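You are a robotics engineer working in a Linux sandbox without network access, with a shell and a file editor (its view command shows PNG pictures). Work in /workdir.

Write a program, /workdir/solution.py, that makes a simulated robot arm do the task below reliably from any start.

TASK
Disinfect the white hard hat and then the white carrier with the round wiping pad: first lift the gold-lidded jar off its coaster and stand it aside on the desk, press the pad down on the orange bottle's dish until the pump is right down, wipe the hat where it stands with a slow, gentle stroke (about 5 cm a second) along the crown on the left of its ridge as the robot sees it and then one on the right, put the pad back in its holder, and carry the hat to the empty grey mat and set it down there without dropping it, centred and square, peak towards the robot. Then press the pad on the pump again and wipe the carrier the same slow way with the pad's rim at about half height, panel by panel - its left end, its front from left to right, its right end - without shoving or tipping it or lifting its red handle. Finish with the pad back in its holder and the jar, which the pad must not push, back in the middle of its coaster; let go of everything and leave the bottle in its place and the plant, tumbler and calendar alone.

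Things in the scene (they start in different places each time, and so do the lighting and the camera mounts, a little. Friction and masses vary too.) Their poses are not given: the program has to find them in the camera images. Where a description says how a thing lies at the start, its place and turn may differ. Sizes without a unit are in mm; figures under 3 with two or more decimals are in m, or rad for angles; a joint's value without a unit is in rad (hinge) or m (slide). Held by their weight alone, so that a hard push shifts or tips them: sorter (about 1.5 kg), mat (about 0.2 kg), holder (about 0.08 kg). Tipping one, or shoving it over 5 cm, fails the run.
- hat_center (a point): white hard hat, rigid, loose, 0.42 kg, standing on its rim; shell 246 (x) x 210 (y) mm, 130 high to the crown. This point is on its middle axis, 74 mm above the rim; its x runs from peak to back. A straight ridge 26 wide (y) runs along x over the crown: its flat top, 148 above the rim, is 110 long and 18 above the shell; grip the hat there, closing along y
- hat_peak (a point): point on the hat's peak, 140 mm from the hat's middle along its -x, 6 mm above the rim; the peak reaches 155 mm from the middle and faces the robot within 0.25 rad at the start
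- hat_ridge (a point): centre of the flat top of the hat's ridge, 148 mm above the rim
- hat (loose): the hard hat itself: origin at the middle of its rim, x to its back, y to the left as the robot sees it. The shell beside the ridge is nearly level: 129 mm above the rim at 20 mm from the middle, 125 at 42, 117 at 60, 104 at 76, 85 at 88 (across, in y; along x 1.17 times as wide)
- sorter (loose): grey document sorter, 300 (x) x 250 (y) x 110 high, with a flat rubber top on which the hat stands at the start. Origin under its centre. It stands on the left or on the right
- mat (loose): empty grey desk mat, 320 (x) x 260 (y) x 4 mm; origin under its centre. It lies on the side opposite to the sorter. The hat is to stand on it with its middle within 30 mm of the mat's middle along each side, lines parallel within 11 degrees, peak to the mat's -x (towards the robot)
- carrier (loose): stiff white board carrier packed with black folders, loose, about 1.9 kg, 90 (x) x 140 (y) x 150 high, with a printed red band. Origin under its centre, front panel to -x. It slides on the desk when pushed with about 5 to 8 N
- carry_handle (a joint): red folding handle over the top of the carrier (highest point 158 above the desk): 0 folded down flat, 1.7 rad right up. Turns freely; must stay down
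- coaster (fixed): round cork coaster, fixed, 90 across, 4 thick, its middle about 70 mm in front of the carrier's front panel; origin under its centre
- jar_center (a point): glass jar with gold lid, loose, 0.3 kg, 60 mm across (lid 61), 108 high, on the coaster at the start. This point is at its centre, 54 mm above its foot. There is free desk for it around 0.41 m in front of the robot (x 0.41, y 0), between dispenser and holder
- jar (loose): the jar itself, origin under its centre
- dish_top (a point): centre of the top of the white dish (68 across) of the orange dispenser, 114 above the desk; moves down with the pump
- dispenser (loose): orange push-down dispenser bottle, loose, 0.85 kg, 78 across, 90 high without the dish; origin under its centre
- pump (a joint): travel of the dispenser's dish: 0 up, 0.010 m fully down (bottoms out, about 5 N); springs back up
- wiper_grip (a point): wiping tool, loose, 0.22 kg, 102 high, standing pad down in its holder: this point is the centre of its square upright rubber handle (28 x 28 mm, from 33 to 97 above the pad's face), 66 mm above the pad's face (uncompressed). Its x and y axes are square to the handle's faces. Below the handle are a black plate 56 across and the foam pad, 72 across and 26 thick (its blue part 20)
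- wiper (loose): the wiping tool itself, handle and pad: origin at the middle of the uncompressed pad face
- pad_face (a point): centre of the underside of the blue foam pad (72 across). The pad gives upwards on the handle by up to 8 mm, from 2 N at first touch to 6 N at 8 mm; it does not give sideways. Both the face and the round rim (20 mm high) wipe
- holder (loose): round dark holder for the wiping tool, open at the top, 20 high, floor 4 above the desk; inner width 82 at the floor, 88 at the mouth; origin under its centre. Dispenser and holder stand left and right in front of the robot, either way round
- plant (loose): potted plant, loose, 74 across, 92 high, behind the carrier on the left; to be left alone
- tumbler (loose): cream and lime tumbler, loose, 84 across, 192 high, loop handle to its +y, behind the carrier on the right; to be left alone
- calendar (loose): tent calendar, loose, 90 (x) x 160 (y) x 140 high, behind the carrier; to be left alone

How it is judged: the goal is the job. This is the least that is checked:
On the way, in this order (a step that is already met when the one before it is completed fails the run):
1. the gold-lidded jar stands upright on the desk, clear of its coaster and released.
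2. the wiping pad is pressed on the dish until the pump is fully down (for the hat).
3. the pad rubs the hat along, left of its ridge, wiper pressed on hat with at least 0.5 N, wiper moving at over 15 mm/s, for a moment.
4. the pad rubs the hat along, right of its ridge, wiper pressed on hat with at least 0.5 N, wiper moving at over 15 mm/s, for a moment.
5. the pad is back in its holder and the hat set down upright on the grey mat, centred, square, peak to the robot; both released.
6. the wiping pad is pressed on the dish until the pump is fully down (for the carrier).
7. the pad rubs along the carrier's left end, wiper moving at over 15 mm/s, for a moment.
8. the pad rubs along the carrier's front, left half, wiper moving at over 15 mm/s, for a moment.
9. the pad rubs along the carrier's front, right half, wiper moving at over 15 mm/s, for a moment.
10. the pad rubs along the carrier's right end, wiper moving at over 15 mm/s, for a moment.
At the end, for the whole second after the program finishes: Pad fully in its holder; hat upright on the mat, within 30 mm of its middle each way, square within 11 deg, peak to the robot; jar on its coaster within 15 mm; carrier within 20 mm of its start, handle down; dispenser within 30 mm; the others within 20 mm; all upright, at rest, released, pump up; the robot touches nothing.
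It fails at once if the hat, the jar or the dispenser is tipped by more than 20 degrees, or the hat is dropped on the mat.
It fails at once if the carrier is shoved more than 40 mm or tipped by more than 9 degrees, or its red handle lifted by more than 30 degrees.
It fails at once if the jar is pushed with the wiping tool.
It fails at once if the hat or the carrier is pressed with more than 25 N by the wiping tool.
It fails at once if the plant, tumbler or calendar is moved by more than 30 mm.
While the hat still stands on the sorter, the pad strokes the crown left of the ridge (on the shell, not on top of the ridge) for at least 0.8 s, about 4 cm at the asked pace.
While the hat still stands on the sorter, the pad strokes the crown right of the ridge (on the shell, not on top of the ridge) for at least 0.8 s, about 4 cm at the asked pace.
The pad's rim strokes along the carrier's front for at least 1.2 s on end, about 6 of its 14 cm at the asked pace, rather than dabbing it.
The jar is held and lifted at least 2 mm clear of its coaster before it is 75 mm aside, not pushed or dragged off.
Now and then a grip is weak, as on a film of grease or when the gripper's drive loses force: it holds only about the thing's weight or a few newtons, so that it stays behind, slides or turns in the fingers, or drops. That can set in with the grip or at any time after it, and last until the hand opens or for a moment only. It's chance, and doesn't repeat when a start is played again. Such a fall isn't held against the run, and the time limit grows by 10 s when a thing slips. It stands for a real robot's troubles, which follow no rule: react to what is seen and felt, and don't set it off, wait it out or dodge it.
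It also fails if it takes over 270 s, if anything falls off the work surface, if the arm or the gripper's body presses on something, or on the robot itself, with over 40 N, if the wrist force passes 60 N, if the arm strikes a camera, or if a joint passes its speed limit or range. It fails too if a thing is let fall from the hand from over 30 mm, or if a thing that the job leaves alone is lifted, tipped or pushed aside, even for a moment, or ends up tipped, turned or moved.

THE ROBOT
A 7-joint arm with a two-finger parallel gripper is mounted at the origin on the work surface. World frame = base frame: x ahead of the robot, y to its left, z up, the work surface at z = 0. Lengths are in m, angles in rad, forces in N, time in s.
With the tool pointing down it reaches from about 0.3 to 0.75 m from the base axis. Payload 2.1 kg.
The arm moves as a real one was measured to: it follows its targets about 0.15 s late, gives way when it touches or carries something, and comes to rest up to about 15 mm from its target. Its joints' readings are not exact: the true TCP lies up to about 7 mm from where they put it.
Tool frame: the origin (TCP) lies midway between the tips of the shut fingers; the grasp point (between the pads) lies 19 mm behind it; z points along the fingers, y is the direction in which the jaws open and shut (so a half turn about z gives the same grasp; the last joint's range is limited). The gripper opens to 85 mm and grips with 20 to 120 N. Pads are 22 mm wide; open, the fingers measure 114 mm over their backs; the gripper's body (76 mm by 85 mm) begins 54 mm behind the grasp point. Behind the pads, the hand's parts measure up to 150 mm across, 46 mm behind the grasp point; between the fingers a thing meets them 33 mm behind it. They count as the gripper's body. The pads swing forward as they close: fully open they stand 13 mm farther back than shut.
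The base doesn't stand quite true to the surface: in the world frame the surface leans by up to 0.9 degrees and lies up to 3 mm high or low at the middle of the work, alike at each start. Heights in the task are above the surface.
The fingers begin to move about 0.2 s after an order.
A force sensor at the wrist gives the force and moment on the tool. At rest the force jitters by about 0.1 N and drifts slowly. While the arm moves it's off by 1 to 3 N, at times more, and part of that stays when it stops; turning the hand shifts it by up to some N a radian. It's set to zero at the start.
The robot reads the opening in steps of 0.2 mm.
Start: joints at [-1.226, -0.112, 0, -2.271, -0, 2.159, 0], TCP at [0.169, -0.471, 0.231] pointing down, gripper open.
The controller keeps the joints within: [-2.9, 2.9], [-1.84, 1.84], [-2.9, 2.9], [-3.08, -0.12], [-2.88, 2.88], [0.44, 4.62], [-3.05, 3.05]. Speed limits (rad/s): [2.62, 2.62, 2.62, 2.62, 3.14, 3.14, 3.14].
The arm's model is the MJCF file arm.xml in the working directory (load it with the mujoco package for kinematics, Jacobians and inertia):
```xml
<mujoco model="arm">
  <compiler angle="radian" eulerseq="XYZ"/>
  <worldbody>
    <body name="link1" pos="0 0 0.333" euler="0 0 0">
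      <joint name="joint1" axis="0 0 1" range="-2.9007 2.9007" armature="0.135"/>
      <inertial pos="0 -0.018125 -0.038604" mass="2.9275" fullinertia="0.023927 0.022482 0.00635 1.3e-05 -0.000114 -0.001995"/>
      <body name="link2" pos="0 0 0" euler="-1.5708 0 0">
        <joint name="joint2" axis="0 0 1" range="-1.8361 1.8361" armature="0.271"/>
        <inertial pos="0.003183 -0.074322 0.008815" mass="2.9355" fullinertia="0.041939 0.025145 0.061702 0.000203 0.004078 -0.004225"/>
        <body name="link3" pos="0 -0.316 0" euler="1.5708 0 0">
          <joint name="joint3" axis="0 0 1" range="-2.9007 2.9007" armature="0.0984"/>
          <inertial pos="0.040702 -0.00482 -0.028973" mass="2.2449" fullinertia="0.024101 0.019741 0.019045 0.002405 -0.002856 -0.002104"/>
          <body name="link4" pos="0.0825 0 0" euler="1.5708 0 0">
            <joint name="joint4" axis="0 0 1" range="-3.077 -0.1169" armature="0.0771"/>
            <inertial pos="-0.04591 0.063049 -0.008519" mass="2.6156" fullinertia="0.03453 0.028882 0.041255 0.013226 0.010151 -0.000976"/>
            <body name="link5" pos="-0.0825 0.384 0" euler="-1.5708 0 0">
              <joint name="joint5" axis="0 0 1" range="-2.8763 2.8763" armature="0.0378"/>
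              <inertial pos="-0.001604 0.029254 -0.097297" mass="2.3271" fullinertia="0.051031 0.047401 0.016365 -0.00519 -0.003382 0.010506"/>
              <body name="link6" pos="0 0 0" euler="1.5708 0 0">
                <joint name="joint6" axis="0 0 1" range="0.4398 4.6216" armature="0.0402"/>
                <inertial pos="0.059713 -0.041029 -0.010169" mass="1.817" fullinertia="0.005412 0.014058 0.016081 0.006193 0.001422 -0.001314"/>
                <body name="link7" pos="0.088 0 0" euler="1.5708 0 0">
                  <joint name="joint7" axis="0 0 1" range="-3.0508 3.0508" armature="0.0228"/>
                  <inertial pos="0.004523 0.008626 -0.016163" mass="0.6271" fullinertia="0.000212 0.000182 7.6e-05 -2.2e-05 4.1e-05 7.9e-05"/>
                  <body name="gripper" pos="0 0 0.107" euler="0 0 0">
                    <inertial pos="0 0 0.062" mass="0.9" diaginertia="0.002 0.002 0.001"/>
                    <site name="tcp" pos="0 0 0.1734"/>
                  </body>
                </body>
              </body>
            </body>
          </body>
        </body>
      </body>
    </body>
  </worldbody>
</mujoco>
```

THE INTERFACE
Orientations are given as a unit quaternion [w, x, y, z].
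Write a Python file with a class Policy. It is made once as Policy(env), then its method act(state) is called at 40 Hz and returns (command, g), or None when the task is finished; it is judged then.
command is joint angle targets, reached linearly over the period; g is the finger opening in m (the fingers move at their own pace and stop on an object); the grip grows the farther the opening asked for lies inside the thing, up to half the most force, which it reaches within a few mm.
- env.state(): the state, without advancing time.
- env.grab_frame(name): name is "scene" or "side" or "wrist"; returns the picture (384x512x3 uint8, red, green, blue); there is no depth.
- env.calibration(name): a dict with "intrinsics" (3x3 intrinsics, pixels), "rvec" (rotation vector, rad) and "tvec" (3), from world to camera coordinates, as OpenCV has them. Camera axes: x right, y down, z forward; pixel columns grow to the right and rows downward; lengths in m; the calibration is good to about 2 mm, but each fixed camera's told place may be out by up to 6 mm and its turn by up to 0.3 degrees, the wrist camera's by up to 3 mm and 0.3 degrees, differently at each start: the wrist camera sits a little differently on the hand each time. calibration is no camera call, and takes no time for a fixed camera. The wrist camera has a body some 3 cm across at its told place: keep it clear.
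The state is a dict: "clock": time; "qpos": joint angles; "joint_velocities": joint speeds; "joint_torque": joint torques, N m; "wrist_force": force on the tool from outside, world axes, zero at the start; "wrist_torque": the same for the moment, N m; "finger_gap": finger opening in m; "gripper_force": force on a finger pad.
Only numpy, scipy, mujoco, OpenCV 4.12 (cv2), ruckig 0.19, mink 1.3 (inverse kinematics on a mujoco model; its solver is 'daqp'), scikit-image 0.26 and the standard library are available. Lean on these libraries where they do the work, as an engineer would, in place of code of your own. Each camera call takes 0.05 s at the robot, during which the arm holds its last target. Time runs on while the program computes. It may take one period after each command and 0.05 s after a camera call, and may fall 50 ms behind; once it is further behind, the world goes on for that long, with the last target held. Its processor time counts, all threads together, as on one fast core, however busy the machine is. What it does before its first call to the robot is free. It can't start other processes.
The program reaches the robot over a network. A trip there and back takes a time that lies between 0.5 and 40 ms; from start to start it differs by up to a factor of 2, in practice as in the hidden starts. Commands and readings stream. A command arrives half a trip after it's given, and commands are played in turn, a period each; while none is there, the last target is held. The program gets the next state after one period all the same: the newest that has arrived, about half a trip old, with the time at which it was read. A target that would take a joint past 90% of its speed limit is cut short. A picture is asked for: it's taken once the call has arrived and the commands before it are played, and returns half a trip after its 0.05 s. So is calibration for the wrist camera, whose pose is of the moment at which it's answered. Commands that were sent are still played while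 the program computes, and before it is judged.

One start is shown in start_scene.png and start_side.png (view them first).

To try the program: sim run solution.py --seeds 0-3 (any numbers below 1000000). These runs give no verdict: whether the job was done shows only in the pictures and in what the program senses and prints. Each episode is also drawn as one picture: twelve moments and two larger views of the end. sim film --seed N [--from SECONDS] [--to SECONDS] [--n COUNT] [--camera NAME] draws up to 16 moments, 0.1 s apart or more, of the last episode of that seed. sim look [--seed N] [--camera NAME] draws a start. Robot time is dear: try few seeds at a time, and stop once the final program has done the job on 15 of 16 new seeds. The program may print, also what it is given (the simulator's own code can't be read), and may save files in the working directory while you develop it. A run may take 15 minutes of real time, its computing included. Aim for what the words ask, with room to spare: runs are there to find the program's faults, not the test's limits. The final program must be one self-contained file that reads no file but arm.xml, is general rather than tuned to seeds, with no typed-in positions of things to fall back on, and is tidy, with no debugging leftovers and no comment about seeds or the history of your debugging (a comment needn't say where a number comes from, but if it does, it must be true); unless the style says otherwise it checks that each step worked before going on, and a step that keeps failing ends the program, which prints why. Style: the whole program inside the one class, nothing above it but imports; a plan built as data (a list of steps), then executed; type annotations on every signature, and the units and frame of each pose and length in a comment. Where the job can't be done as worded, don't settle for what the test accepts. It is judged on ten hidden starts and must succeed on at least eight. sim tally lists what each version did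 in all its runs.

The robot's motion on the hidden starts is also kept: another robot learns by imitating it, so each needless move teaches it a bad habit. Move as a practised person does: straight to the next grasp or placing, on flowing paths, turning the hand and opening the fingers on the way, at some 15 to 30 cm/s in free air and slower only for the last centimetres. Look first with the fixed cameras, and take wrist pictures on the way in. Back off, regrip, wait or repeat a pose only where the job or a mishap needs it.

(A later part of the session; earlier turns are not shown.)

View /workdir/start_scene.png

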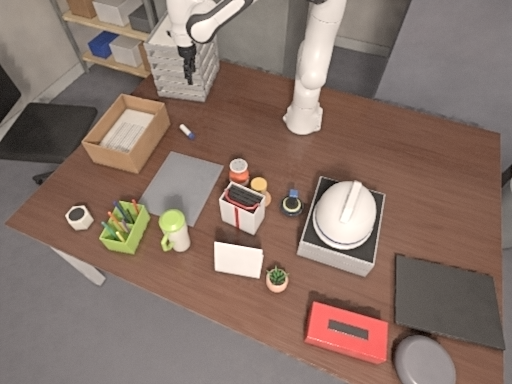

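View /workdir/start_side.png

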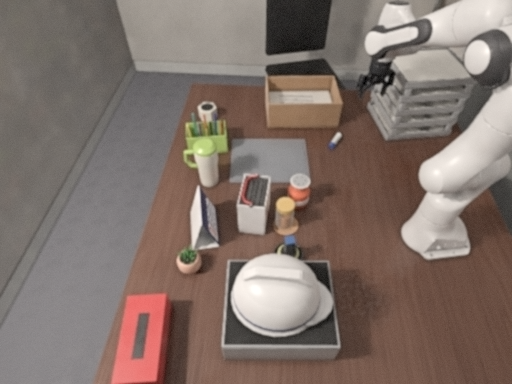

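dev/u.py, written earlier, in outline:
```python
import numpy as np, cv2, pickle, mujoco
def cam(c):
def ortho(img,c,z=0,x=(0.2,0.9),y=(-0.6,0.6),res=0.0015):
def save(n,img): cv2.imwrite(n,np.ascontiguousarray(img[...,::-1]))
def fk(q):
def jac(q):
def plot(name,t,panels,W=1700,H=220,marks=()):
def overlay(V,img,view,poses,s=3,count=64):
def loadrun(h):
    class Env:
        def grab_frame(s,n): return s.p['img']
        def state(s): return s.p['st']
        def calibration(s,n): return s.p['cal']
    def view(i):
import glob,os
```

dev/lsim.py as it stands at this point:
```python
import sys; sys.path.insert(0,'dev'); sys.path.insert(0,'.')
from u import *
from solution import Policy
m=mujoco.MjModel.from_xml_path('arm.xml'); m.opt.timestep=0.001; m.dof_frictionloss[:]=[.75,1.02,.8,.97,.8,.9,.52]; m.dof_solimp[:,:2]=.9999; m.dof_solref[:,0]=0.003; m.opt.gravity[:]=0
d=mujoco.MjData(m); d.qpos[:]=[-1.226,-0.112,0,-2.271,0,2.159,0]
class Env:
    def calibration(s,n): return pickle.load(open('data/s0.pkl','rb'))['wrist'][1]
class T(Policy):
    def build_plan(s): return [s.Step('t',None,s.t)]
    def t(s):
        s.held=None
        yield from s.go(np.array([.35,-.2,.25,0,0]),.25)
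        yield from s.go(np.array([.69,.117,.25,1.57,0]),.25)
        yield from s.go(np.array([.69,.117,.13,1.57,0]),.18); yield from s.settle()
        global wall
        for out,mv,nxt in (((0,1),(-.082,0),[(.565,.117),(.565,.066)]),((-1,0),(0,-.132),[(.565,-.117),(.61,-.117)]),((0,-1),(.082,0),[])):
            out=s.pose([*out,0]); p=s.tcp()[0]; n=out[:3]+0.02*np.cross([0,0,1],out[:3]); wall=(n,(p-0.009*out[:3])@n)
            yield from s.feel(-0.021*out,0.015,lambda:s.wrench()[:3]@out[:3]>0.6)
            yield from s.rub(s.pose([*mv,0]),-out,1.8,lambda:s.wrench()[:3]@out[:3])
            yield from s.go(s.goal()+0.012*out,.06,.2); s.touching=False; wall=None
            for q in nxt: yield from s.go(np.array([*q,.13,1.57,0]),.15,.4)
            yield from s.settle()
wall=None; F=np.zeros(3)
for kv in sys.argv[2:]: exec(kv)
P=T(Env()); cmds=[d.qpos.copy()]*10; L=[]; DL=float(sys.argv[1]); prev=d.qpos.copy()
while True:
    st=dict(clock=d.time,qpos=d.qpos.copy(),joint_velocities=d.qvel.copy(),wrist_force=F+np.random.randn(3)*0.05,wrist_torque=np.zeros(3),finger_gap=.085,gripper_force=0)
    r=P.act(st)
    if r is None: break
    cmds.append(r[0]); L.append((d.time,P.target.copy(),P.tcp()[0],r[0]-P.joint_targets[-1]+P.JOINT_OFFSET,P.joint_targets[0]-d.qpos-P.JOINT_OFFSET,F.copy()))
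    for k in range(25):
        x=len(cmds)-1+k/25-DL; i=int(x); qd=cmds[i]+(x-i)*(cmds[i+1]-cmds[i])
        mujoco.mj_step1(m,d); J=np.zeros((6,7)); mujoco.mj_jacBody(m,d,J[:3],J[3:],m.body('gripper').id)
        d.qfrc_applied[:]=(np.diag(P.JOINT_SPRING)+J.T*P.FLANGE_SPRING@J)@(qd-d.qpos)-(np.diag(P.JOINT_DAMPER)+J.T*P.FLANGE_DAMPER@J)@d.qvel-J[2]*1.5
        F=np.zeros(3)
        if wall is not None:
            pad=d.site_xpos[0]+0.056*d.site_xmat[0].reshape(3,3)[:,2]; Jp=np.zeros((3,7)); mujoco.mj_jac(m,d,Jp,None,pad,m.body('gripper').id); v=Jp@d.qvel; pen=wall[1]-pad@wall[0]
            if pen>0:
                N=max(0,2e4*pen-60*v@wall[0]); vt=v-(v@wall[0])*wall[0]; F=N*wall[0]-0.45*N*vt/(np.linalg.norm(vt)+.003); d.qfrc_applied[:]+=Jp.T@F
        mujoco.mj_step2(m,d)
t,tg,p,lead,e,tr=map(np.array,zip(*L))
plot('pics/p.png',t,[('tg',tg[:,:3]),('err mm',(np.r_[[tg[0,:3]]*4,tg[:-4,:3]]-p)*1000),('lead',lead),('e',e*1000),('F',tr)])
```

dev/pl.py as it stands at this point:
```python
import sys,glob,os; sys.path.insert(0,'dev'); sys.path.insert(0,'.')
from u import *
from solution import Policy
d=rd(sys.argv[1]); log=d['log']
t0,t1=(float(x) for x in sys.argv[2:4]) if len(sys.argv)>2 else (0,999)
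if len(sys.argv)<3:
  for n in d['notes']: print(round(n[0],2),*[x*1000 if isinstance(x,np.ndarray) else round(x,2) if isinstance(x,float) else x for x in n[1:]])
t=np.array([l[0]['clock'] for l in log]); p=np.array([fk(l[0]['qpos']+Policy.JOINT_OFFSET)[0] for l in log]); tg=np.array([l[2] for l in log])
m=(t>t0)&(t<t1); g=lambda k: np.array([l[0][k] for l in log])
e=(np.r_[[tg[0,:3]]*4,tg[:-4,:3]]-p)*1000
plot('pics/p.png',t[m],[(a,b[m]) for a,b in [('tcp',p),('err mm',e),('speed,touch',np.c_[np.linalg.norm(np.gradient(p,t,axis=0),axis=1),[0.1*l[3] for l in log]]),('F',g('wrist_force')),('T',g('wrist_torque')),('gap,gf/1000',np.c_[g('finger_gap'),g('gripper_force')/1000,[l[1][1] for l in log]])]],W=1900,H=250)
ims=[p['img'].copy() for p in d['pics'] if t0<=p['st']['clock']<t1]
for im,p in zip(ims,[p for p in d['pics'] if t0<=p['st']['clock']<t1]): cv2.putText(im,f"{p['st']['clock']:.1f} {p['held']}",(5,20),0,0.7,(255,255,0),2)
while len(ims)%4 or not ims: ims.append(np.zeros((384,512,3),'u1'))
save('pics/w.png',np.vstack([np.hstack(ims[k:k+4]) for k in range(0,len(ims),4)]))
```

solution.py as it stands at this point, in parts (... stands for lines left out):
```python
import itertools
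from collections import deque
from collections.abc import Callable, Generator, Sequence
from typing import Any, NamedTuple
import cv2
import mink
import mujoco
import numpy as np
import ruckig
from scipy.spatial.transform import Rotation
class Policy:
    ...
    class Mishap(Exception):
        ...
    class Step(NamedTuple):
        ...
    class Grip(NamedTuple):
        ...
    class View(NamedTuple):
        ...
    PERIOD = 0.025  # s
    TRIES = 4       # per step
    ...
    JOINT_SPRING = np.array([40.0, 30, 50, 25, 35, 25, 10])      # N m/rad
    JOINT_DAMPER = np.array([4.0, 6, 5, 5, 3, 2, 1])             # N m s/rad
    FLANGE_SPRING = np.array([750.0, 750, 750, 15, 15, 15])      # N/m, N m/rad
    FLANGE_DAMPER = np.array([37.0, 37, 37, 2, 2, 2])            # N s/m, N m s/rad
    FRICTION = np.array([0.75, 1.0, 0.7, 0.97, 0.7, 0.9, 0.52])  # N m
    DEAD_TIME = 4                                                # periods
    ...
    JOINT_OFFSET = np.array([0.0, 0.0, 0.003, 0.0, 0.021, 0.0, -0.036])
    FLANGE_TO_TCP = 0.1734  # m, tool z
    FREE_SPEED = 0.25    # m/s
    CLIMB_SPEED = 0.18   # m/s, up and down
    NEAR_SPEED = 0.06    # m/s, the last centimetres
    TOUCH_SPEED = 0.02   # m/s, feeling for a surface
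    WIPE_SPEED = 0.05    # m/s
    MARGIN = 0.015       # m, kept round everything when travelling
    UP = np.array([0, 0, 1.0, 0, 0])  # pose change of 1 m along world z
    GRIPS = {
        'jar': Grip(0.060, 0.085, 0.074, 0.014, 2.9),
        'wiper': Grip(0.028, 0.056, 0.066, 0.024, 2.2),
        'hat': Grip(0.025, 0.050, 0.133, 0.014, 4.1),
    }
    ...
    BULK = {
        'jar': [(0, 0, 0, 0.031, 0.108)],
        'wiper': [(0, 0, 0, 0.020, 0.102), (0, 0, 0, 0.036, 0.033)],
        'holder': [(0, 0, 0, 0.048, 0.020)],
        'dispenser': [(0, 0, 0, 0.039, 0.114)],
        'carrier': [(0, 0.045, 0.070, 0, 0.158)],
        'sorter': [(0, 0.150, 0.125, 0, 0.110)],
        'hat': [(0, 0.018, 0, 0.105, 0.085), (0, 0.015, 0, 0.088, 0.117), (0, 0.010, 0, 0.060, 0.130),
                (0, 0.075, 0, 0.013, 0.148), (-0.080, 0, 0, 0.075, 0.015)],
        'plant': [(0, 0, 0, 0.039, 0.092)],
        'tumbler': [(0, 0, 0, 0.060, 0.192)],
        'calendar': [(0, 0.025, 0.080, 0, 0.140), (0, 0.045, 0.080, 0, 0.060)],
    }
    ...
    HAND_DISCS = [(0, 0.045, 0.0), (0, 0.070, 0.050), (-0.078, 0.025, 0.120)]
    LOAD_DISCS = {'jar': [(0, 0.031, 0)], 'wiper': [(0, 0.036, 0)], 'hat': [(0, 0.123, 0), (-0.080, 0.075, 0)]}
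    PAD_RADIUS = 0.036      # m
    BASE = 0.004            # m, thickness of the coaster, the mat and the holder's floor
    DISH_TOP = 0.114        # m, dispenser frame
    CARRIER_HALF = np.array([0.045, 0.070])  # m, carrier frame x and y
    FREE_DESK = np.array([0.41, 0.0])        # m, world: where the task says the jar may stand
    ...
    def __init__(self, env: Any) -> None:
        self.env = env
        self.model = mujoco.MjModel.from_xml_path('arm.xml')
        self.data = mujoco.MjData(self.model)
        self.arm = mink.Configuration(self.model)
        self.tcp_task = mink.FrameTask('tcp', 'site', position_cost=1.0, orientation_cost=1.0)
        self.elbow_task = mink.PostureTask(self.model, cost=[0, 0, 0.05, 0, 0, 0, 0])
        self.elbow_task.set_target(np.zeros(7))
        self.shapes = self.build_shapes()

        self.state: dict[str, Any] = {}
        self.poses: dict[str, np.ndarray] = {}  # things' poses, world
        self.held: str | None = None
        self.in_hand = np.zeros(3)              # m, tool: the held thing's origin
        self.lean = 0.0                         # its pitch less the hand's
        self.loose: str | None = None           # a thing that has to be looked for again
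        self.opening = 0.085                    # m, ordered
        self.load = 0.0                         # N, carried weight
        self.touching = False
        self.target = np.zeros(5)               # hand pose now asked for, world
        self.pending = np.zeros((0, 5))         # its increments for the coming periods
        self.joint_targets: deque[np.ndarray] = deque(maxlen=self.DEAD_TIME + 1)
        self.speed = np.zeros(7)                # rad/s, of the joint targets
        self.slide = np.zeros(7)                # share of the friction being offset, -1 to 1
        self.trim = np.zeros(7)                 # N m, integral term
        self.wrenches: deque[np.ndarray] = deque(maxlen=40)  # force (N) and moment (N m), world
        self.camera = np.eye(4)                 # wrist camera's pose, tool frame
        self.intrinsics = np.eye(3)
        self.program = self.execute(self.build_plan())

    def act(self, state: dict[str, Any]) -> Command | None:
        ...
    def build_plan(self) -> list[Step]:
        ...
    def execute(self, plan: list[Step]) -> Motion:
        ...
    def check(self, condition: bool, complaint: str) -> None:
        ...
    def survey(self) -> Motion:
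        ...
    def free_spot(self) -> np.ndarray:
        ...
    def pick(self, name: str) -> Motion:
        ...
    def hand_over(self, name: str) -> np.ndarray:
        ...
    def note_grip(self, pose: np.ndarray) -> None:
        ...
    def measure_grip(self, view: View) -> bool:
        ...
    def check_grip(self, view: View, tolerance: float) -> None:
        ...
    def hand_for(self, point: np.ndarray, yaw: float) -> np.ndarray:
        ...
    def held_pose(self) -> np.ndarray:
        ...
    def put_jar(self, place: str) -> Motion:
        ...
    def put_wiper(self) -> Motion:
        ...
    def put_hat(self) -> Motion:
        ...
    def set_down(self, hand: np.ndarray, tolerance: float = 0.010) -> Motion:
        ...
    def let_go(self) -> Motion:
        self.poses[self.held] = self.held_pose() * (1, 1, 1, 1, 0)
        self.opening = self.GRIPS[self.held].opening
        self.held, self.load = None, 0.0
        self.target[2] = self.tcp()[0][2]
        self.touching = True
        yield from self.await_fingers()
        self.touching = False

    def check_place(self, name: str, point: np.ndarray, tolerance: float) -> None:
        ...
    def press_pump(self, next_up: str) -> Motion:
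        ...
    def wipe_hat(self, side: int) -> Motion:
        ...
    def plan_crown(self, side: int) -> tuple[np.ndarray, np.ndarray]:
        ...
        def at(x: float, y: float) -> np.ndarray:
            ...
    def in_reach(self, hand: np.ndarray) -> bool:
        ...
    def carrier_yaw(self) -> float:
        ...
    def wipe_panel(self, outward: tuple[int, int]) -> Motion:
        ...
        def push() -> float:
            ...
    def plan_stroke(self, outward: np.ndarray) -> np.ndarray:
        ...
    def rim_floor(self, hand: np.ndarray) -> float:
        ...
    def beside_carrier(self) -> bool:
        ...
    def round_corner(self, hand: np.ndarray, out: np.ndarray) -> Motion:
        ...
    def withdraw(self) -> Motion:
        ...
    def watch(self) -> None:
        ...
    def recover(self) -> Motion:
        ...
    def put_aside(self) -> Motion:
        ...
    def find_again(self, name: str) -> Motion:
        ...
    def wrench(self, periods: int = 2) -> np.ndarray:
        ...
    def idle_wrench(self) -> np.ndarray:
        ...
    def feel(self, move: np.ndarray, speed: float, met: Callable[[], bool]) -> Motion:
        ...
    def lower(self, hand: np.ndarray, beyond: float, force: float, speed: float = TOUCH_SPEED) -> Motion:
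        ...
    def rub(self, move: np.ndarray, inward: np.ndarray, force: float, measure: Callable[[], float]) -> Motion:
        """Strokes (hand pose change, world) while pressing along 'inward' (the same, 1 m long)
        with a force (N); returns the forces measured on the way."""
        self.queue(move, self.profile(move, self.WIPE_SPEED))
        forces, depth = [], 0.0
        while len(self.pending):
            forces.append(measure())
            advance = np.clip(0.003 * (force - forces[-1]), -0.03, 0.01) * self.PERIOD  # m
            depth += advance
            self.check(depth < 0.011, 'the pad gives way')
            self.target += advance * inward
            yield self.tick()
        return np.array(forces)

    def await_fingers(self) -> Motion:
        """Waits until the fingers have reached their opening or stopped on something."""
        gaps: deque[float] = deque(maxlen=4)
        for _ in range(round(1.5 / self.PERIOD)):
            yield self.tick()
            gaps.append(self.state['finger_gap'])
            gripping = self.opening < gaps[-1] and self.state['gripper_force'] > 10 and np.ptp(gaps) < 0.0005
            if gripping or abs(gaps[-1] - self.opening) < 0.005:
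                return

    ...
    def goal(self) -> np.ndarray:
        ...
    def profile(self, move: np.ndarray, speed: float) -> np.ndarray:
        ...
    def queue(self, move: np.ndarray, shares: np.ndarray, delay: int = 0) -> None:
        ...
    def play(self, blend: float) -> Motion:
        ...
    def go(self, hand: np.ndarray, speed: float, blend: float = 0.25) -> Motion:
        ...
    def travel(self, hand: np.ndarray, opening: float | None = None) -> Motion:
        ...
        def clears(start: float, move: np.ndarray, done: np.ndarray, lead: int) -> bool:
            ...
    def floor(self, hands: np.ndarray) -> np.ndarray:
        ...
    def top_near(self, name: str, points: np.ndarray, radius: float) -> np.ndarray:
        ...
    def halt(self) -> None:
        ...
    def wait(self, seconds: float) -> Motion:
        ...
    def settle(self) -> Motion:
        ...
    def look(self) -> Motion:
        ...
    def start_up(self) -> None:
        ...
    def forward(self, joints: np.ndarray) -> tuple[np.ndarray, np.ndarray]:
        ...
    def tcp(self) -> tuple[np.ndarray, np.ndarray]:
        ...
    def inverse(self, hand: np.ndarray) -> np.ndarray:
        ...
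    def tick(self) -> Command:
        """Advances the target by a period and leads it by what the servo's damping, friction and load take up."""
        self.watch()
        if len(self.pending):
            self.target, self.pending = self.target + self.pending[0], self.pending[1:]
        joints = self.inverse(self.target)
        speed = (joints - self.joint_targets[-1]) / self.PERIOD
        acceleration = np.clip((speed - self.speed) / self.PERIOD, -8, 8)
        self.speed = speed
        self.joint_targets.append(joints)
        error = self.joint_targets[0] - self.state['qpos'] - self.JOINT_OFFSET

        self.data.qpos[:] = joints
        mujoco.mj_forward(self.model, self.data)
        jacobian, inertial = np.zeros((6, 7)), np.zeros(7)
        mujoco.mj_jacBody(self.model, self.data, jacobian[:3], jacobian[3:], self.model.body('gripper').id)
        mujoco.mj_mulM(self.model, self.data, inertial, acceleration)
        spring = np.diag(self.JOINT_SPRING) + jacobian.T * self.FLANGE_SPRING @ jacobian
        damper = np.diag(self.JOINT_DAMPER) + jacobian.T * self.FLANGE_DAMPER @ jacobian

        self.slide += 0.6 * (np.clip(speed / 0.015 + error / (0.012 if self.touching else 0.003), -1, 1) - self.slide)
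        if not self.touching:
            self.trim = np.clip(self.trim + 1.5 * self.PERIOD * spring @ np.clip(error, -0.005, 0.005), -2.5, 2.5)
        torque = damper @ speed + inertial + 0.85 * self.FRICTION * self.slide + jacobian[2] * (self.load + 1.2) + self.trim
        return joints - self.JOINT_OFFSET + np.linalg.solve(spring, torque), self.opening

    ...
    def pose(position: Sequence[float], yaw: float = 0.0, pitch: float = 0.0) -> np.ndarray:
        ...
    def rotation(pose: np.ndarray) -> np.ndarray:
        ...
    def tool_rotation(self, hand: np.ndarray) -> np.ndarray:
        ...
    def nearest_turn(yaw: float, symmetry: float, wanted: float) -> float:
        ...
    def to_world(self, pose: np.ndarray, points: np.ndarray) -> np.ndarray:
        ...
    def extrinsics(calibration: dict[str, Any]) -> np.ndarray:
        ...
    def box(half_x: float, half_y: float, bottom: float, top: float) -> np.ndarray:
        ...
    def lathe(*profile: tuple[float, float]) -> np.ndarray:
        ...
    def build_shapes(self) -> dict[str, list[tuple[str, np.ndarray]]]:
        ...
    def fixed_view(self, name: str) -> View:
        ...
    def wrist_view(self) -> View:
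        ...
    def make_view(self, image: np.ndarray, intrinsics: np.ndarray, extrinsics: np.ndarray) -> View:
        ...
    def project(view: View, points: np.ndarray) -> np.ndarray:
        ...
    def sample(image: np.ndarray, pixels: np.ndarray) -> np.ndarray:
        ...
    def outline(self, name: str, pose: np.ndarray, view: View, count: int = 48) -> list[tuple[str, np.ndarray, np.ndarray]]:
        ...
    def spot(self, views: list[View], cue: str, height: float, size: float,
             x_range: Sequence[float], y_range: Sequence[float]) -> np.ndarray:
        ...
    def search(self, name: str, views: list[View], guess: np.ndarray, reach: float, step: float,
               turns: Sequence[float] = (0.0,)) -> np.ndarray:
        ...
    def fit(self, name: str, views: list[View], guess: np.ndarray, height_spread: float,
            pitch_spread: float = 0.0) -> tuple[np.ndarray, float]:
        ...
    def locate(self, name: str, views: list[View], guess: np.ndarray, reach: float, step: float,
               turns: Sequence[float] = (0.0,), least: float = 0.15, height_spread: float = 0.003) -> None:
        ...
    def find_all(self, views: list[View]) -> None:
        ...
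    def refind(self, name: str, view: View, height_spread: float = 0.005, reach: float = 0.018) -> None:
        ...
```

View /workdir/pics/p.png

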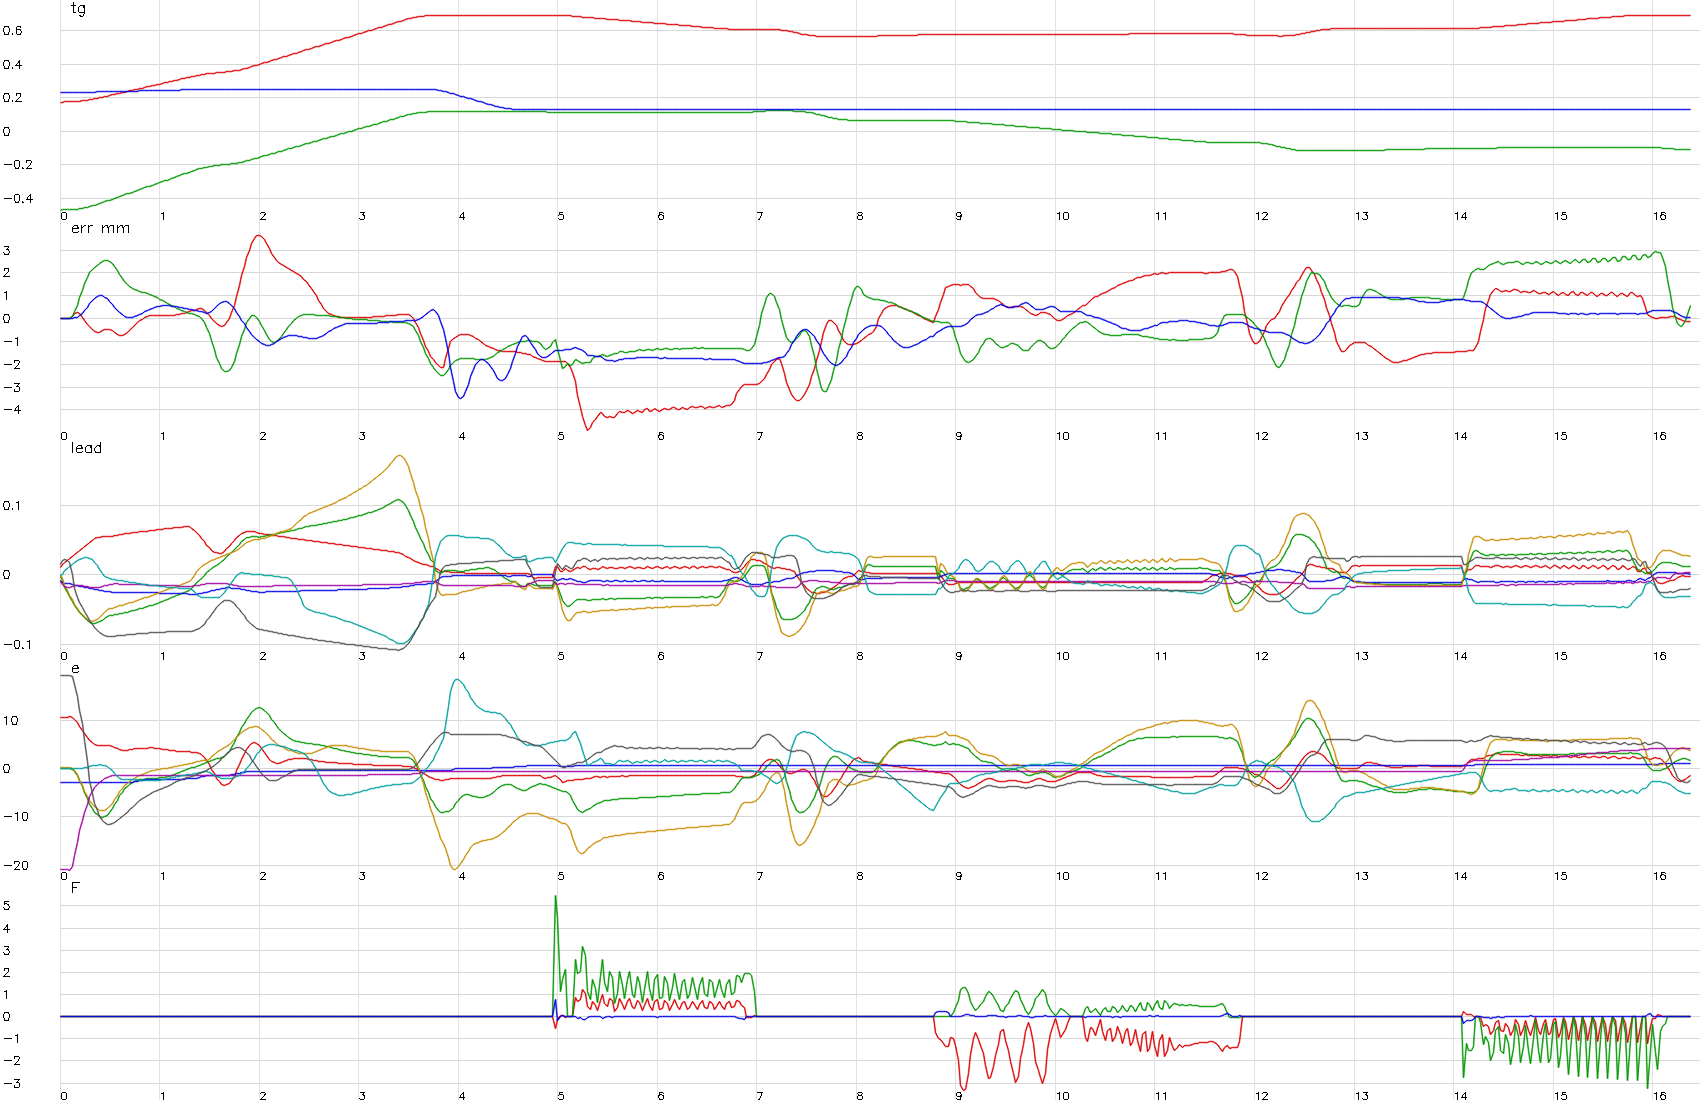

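```bash
cd /workdir; python - <<'E'
s=open('solution.py').read()
def rep(a,b):
    global s
    assert s.count(a)>=1,a
    s=s.replace(a,b)
i=s.index("        forces, depth = [], 0.0"); j=s.index("    def await_fingers")
s=s[:i]+'''        forces = []
        while len(self.pending):
            forces.append(measure())
            self.press += self.G * (force - forces[-1]) * self.PERIOD * inward[:3]
            self.check((self.tcp()[0] - self.target[:3]) @ inward[:3] < 0.011, 'the pad gives way')
            yield self.tick()
        return np.array(forces)

'''+s[j:]
rep("    TRIES = 4 ","    G=2.0; VS=0.015; ES=0.012; FC=0.85\n    TRIES = 4 ")
rep("speed / 0.015 + error / (0.012 if","speed / self.VS + error / (self.ES if"); rep("0.85 * self.FRICTION","self.FC * self.FRICTION")
rep("        self.touching = False\n        self.target = np","        self.touching = False\n        self.press = np.zeros(3)                # N, world: extra push at the pad\n        self.target = np")
rep("""        if not self.touching:
            self.trim =""","""        if not self.touching:
            self.press *= 0.6
            self.trim =""")
rep("""jacobian[2] * (self.load + 1.2) + self.trim
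""","""self.trim
        pad = (self.FLANGE_TO_TCP + 0.06) * self.tool_rotation(self.target)[:, 2]  # m, world axes, from the flange
        torque += jacobian.T @ np.r_[self.press + (0, 0, self.load + 1.2), np.cross(pad, self.press)]
""")
open('solution.py','w').write(s)
E
cat > dev/lsim2.py <<'E'
import sys; sys.path.insert(0,'dev'); sys.path.insert(0,'.')
from u import *
from solution import Policy
from multiprocessing import Pool
def run(par,seed):
    rg=np.random.default_rng(seed); cx,cy,cyaw=rg.uniform(.58,.69),rg.uniform(-.08,.08),rg.uniform(-.12,.12); DL=rg.uniform(3.9,4.7); sl=rg.uniform(-.02,.02)
    m=mujoco.MjModel.from_xml_path('arm.xml'); m.opt.timestep=0.001; m.dof_frictionloss[:]=[.75,1.02,.8,.97,.8,.9,.52]; m.dof_solimp[:,:2]=.9999; m.dof_solref[:,0]=0.003; m.opt.gravity[:]=0
    d=mujoco.MjData(m); d.qpos[:]=[0.2,0.2,0,-2.2,0,2.4,-1.2]; S=dict(wall=None,rec=None); recs=[]
    class Env:
        def calibration(s,n): return pickle.load(open('data/s0.pkl','rb'))['wrist'][1]
    class T(Policy):
        def build_plan(s): return [s.Step('t',None,s.t)]
        def t(s):
            C=s.pose([cx,cy,0],cyaw); W=lambda x,y,z=.13: s.pose(s.to_world(C,np.array([x,y,z])),cyaw+1.57); R=s.rotation(C)
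            yield from s.go(W(.04,.115,.24),.25); yield from s.go(W(.04,.115),.18); yield from s.settle(); yield from s.wait(.1)
            for out,mv,nxt in (((0,1),(-.082,0),[(-.09,.118),(-.09,.066)]),((-1,0),(0,-.132),[(-.093,-.115),(-.04,-.115)]),((0,-1),(.082,0),[])):
                out=s.pose(R@[*out,0]); p=s.goal()[:3]; n=out[:3]+sl*np.cross([0,0,1],out[:3]); S['wall']=(n,(p-0.009*out[:3])@n)
                yield from s.feel(-0.021*out,0.015,lambda:s.wrench()[:3]@out[:3]>0.6)
                S['rec']=[]; recs.append((S['rec'],out[:3]))
                yield from s.rub(s.pose(R@[*mv,0]),-out,par.get('F',1.8),lambda:s.wrench()[:3]@out[:3]); S['rec']=None
                s.touching=False; yield from s.go(s.goal()+0.012*out,.06,.2);  S['wall']=None
                for q in nxt: yield from s.go(W(*q),.15,.4)
                yield from s.settle()
    for k,v in par.items(): setattr(T,k,v)
    P=T(Env()); cmds=[d.qpos.copy()]*10; F=np.zeros(3); L=[]; J=np.zeros((6,7)); Jp=np.zeros((3,7)); gid=m.body('gripper').id
    while True:
        st=dict(clock=d.time,qpos=d.qpos.copy(),joint_velocities=d.qvel.copy(),wrist_force=F+rg.normal(size=3)*0.07,wrist_torque=np.zeros(3),finger_gap=.085,gripper_force=0)
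        r=P.act(st)
        if r is None: break
        cmds.append(r[0]); L.append((d.time,F.copy(),P.press.copy(),(P.joint_targets[0]-d.qpos-P.JOINT_OFFSET)*1000))
        if S['rec'] is not None: S['rec'].append(F.copy())
        for k in range(25):
            x=len(cmds)-1+k/25-DL; i=int(x); qd=cmds[i]+(x-i)*(cmds[i+1]-cmds[i])
            mujoco.mj_step1(m,d); mujoco.mj_jacBody(m,d,J[:3],J[3:],gid)
            d.qfrc_applied[:]=(np.diag(P.JOINT_SPRING)+J.T*P.FLANGE_SPRING@J)@(qd-d.qpos)-(np.diag(P.JOINT_DAMPER)+J.T*P.FLANGE_DAMPER@J)@d.qvel-J[2]*1.5
            F=np.zeros(3); wall=S['wall']
            if wall is not None:
                pad=d.site_xpos[0]+0.056*d.site_xmat[0].reshape(3,3)[:,2]; mujoco.mj_jac(m,d,Jp,None,pad,gid); v=Jp@d.qvel; pen=wall[1]-pad@wall[0]
                if pen>0:
                    N=max(0,8e3*pen-120*v@wall[0]); vt=v-(v@wall[0])*wall[0]; F=N*wall[0]-0.4*N*vt/(np.linalg.norm(vt)+.003); d.qfrc_applied[:]+=Jp.T@F
            mujoco.mj_step2(m,d)
    out=[]
    for r,o in recs:
        f=np.array(r)[6:]@o; out+=[np.mean(f<0.3),f.max(),f.std()]
    return out,L
if __name__=='__main__':
    pars=eval(sys.argv[1])
    with Pool(4) as p:
        for par in pars:
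            R=p.starmap(run,[(par,s) for s in range(8)]); r=np.array([x[0] for x in R]); print(par,'mean',r.mean(0).round(2),'max',r.max(0).round(2),flush=True)
    t,F,pr,e=map(np.array,zip(*R[0][1])); t2,F2,_,_=map(np.array,zip(*R[1][1])); n=min(len(t),len(t2)); plot('pics/p.png',t[:n],[('F',F[:n]),('press',pr[:n]),('e',e[:n]),('F2',F2[:n])])
E
OMP_NUM_THREADS=1 python dev/lsim2.py "[dict(G=g,VS=v,ES=e) for g in (1.5,3,5) for v in (0.015,0.05) for e in (0.012,1)]"
```

```text
{'G': 1.5, 'VS': 0.015, 'ES': 0.012} mean [0.   2.01 0.17 0.04 2.19 0.41 0.03 1.53 0.29] max [0.   2.41 0.26 0.24 2.79 0.69 0.06 2.07 0.44]
{'G': 1.5, 'VS': 0.015, 'ES': 1} mean [0.   1.92 0.17 0.07 2.27 0.54 0.03 1.51 0.28] max [0.   2.27 0.21 0.19 2.94 0.77 0.06 2.03 0.43]
{'G': 1.5, 'VS': 0.05, 'ES': 0.012} mean [0.   2.21 0.24 0.1  2.79 0.6  0.   1.72 0.18] max [0.   2.88 0.32 0.5  3.75 0.97 0.01 2.51 0.33]
{'G': 1.5, 'VS': 0.05, 'ES': 1} mean [0.   2.13 0.19 0.15 2.72 0.74 0.   1.72 0.18] max [0.   2.41 0.26 0.53 2.95 1.02 0.   2.58 0.33]
{'G': 3, 'VS': 0.015, 'ES': 0.012} mean [0.   1.98 0.15 0.03 2.35 0.37 0.02 1.74 0.32] max [0.   2.35 0.21 0.14 2.74 0.66 0.04 2.25 0.42]
{'G': 3, 'VS': 0.015, 'ES': 1} mean [0.   1.91 0.16 0.05 2.23 0.48 0.02 1.73 0.32] max [0.   2.2  0.24 0.13 2.56 0.68 0.06 2.21 0.42]
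{'G': 3, 'VS': 0.05, 'ES': 0.012} mean [0.   2.27 0.24 0.05 3.02 0.54 0.   1.84 0.22] max [0.   2.9  0.29 0.22 3.84 0.86 0.01 2.56 0.33]
{'G': 3, 'VS': 0.05, 'ES': 1} mean [0.   2.2  0.19 0.09 2.63 0.6  0.   1.83 0.22] max [0.   2.41 0.24 0.19 2.89 0.81 0.   2.56 0.35]
{'G': 5, 'VS': 0.015, 'ES': 0.012} mean [0.   1.96 0.15 0.02 2.44 0.32 0.01 1.97 0.33] max [0.   2.26 0.21 0.08 2.88 0.6  0.04 2.55 0.38]
{'G': 5, 'VS': 0.015, 'ES': 1} mean [0.   1.91 0.17 0.04 2.25 0.41 0.01 1.97 0.34] max [0.   2.09 0.27 0.09 2.37 0.6  0.06 2.47 0.4 ]
{'G': 5, 'VS': 0.05, 'ES': 0.012} mean [0.   2.41 0.25 0.03 3.16 0.5  0.   1.97 0.25] max [0.   2.92 0.3  0.13 4.02 0.74 0.01 2.61 0.32]
{'G': 5, 'VS': 0.05, 'ES': 1} mean [0.   2.29 0.2  0.05 2.53 0.49 0.   1.92 0.24] max [0.   2.49 0.26 0.12 2.84 0.63 0.   2.51 0.34]
```

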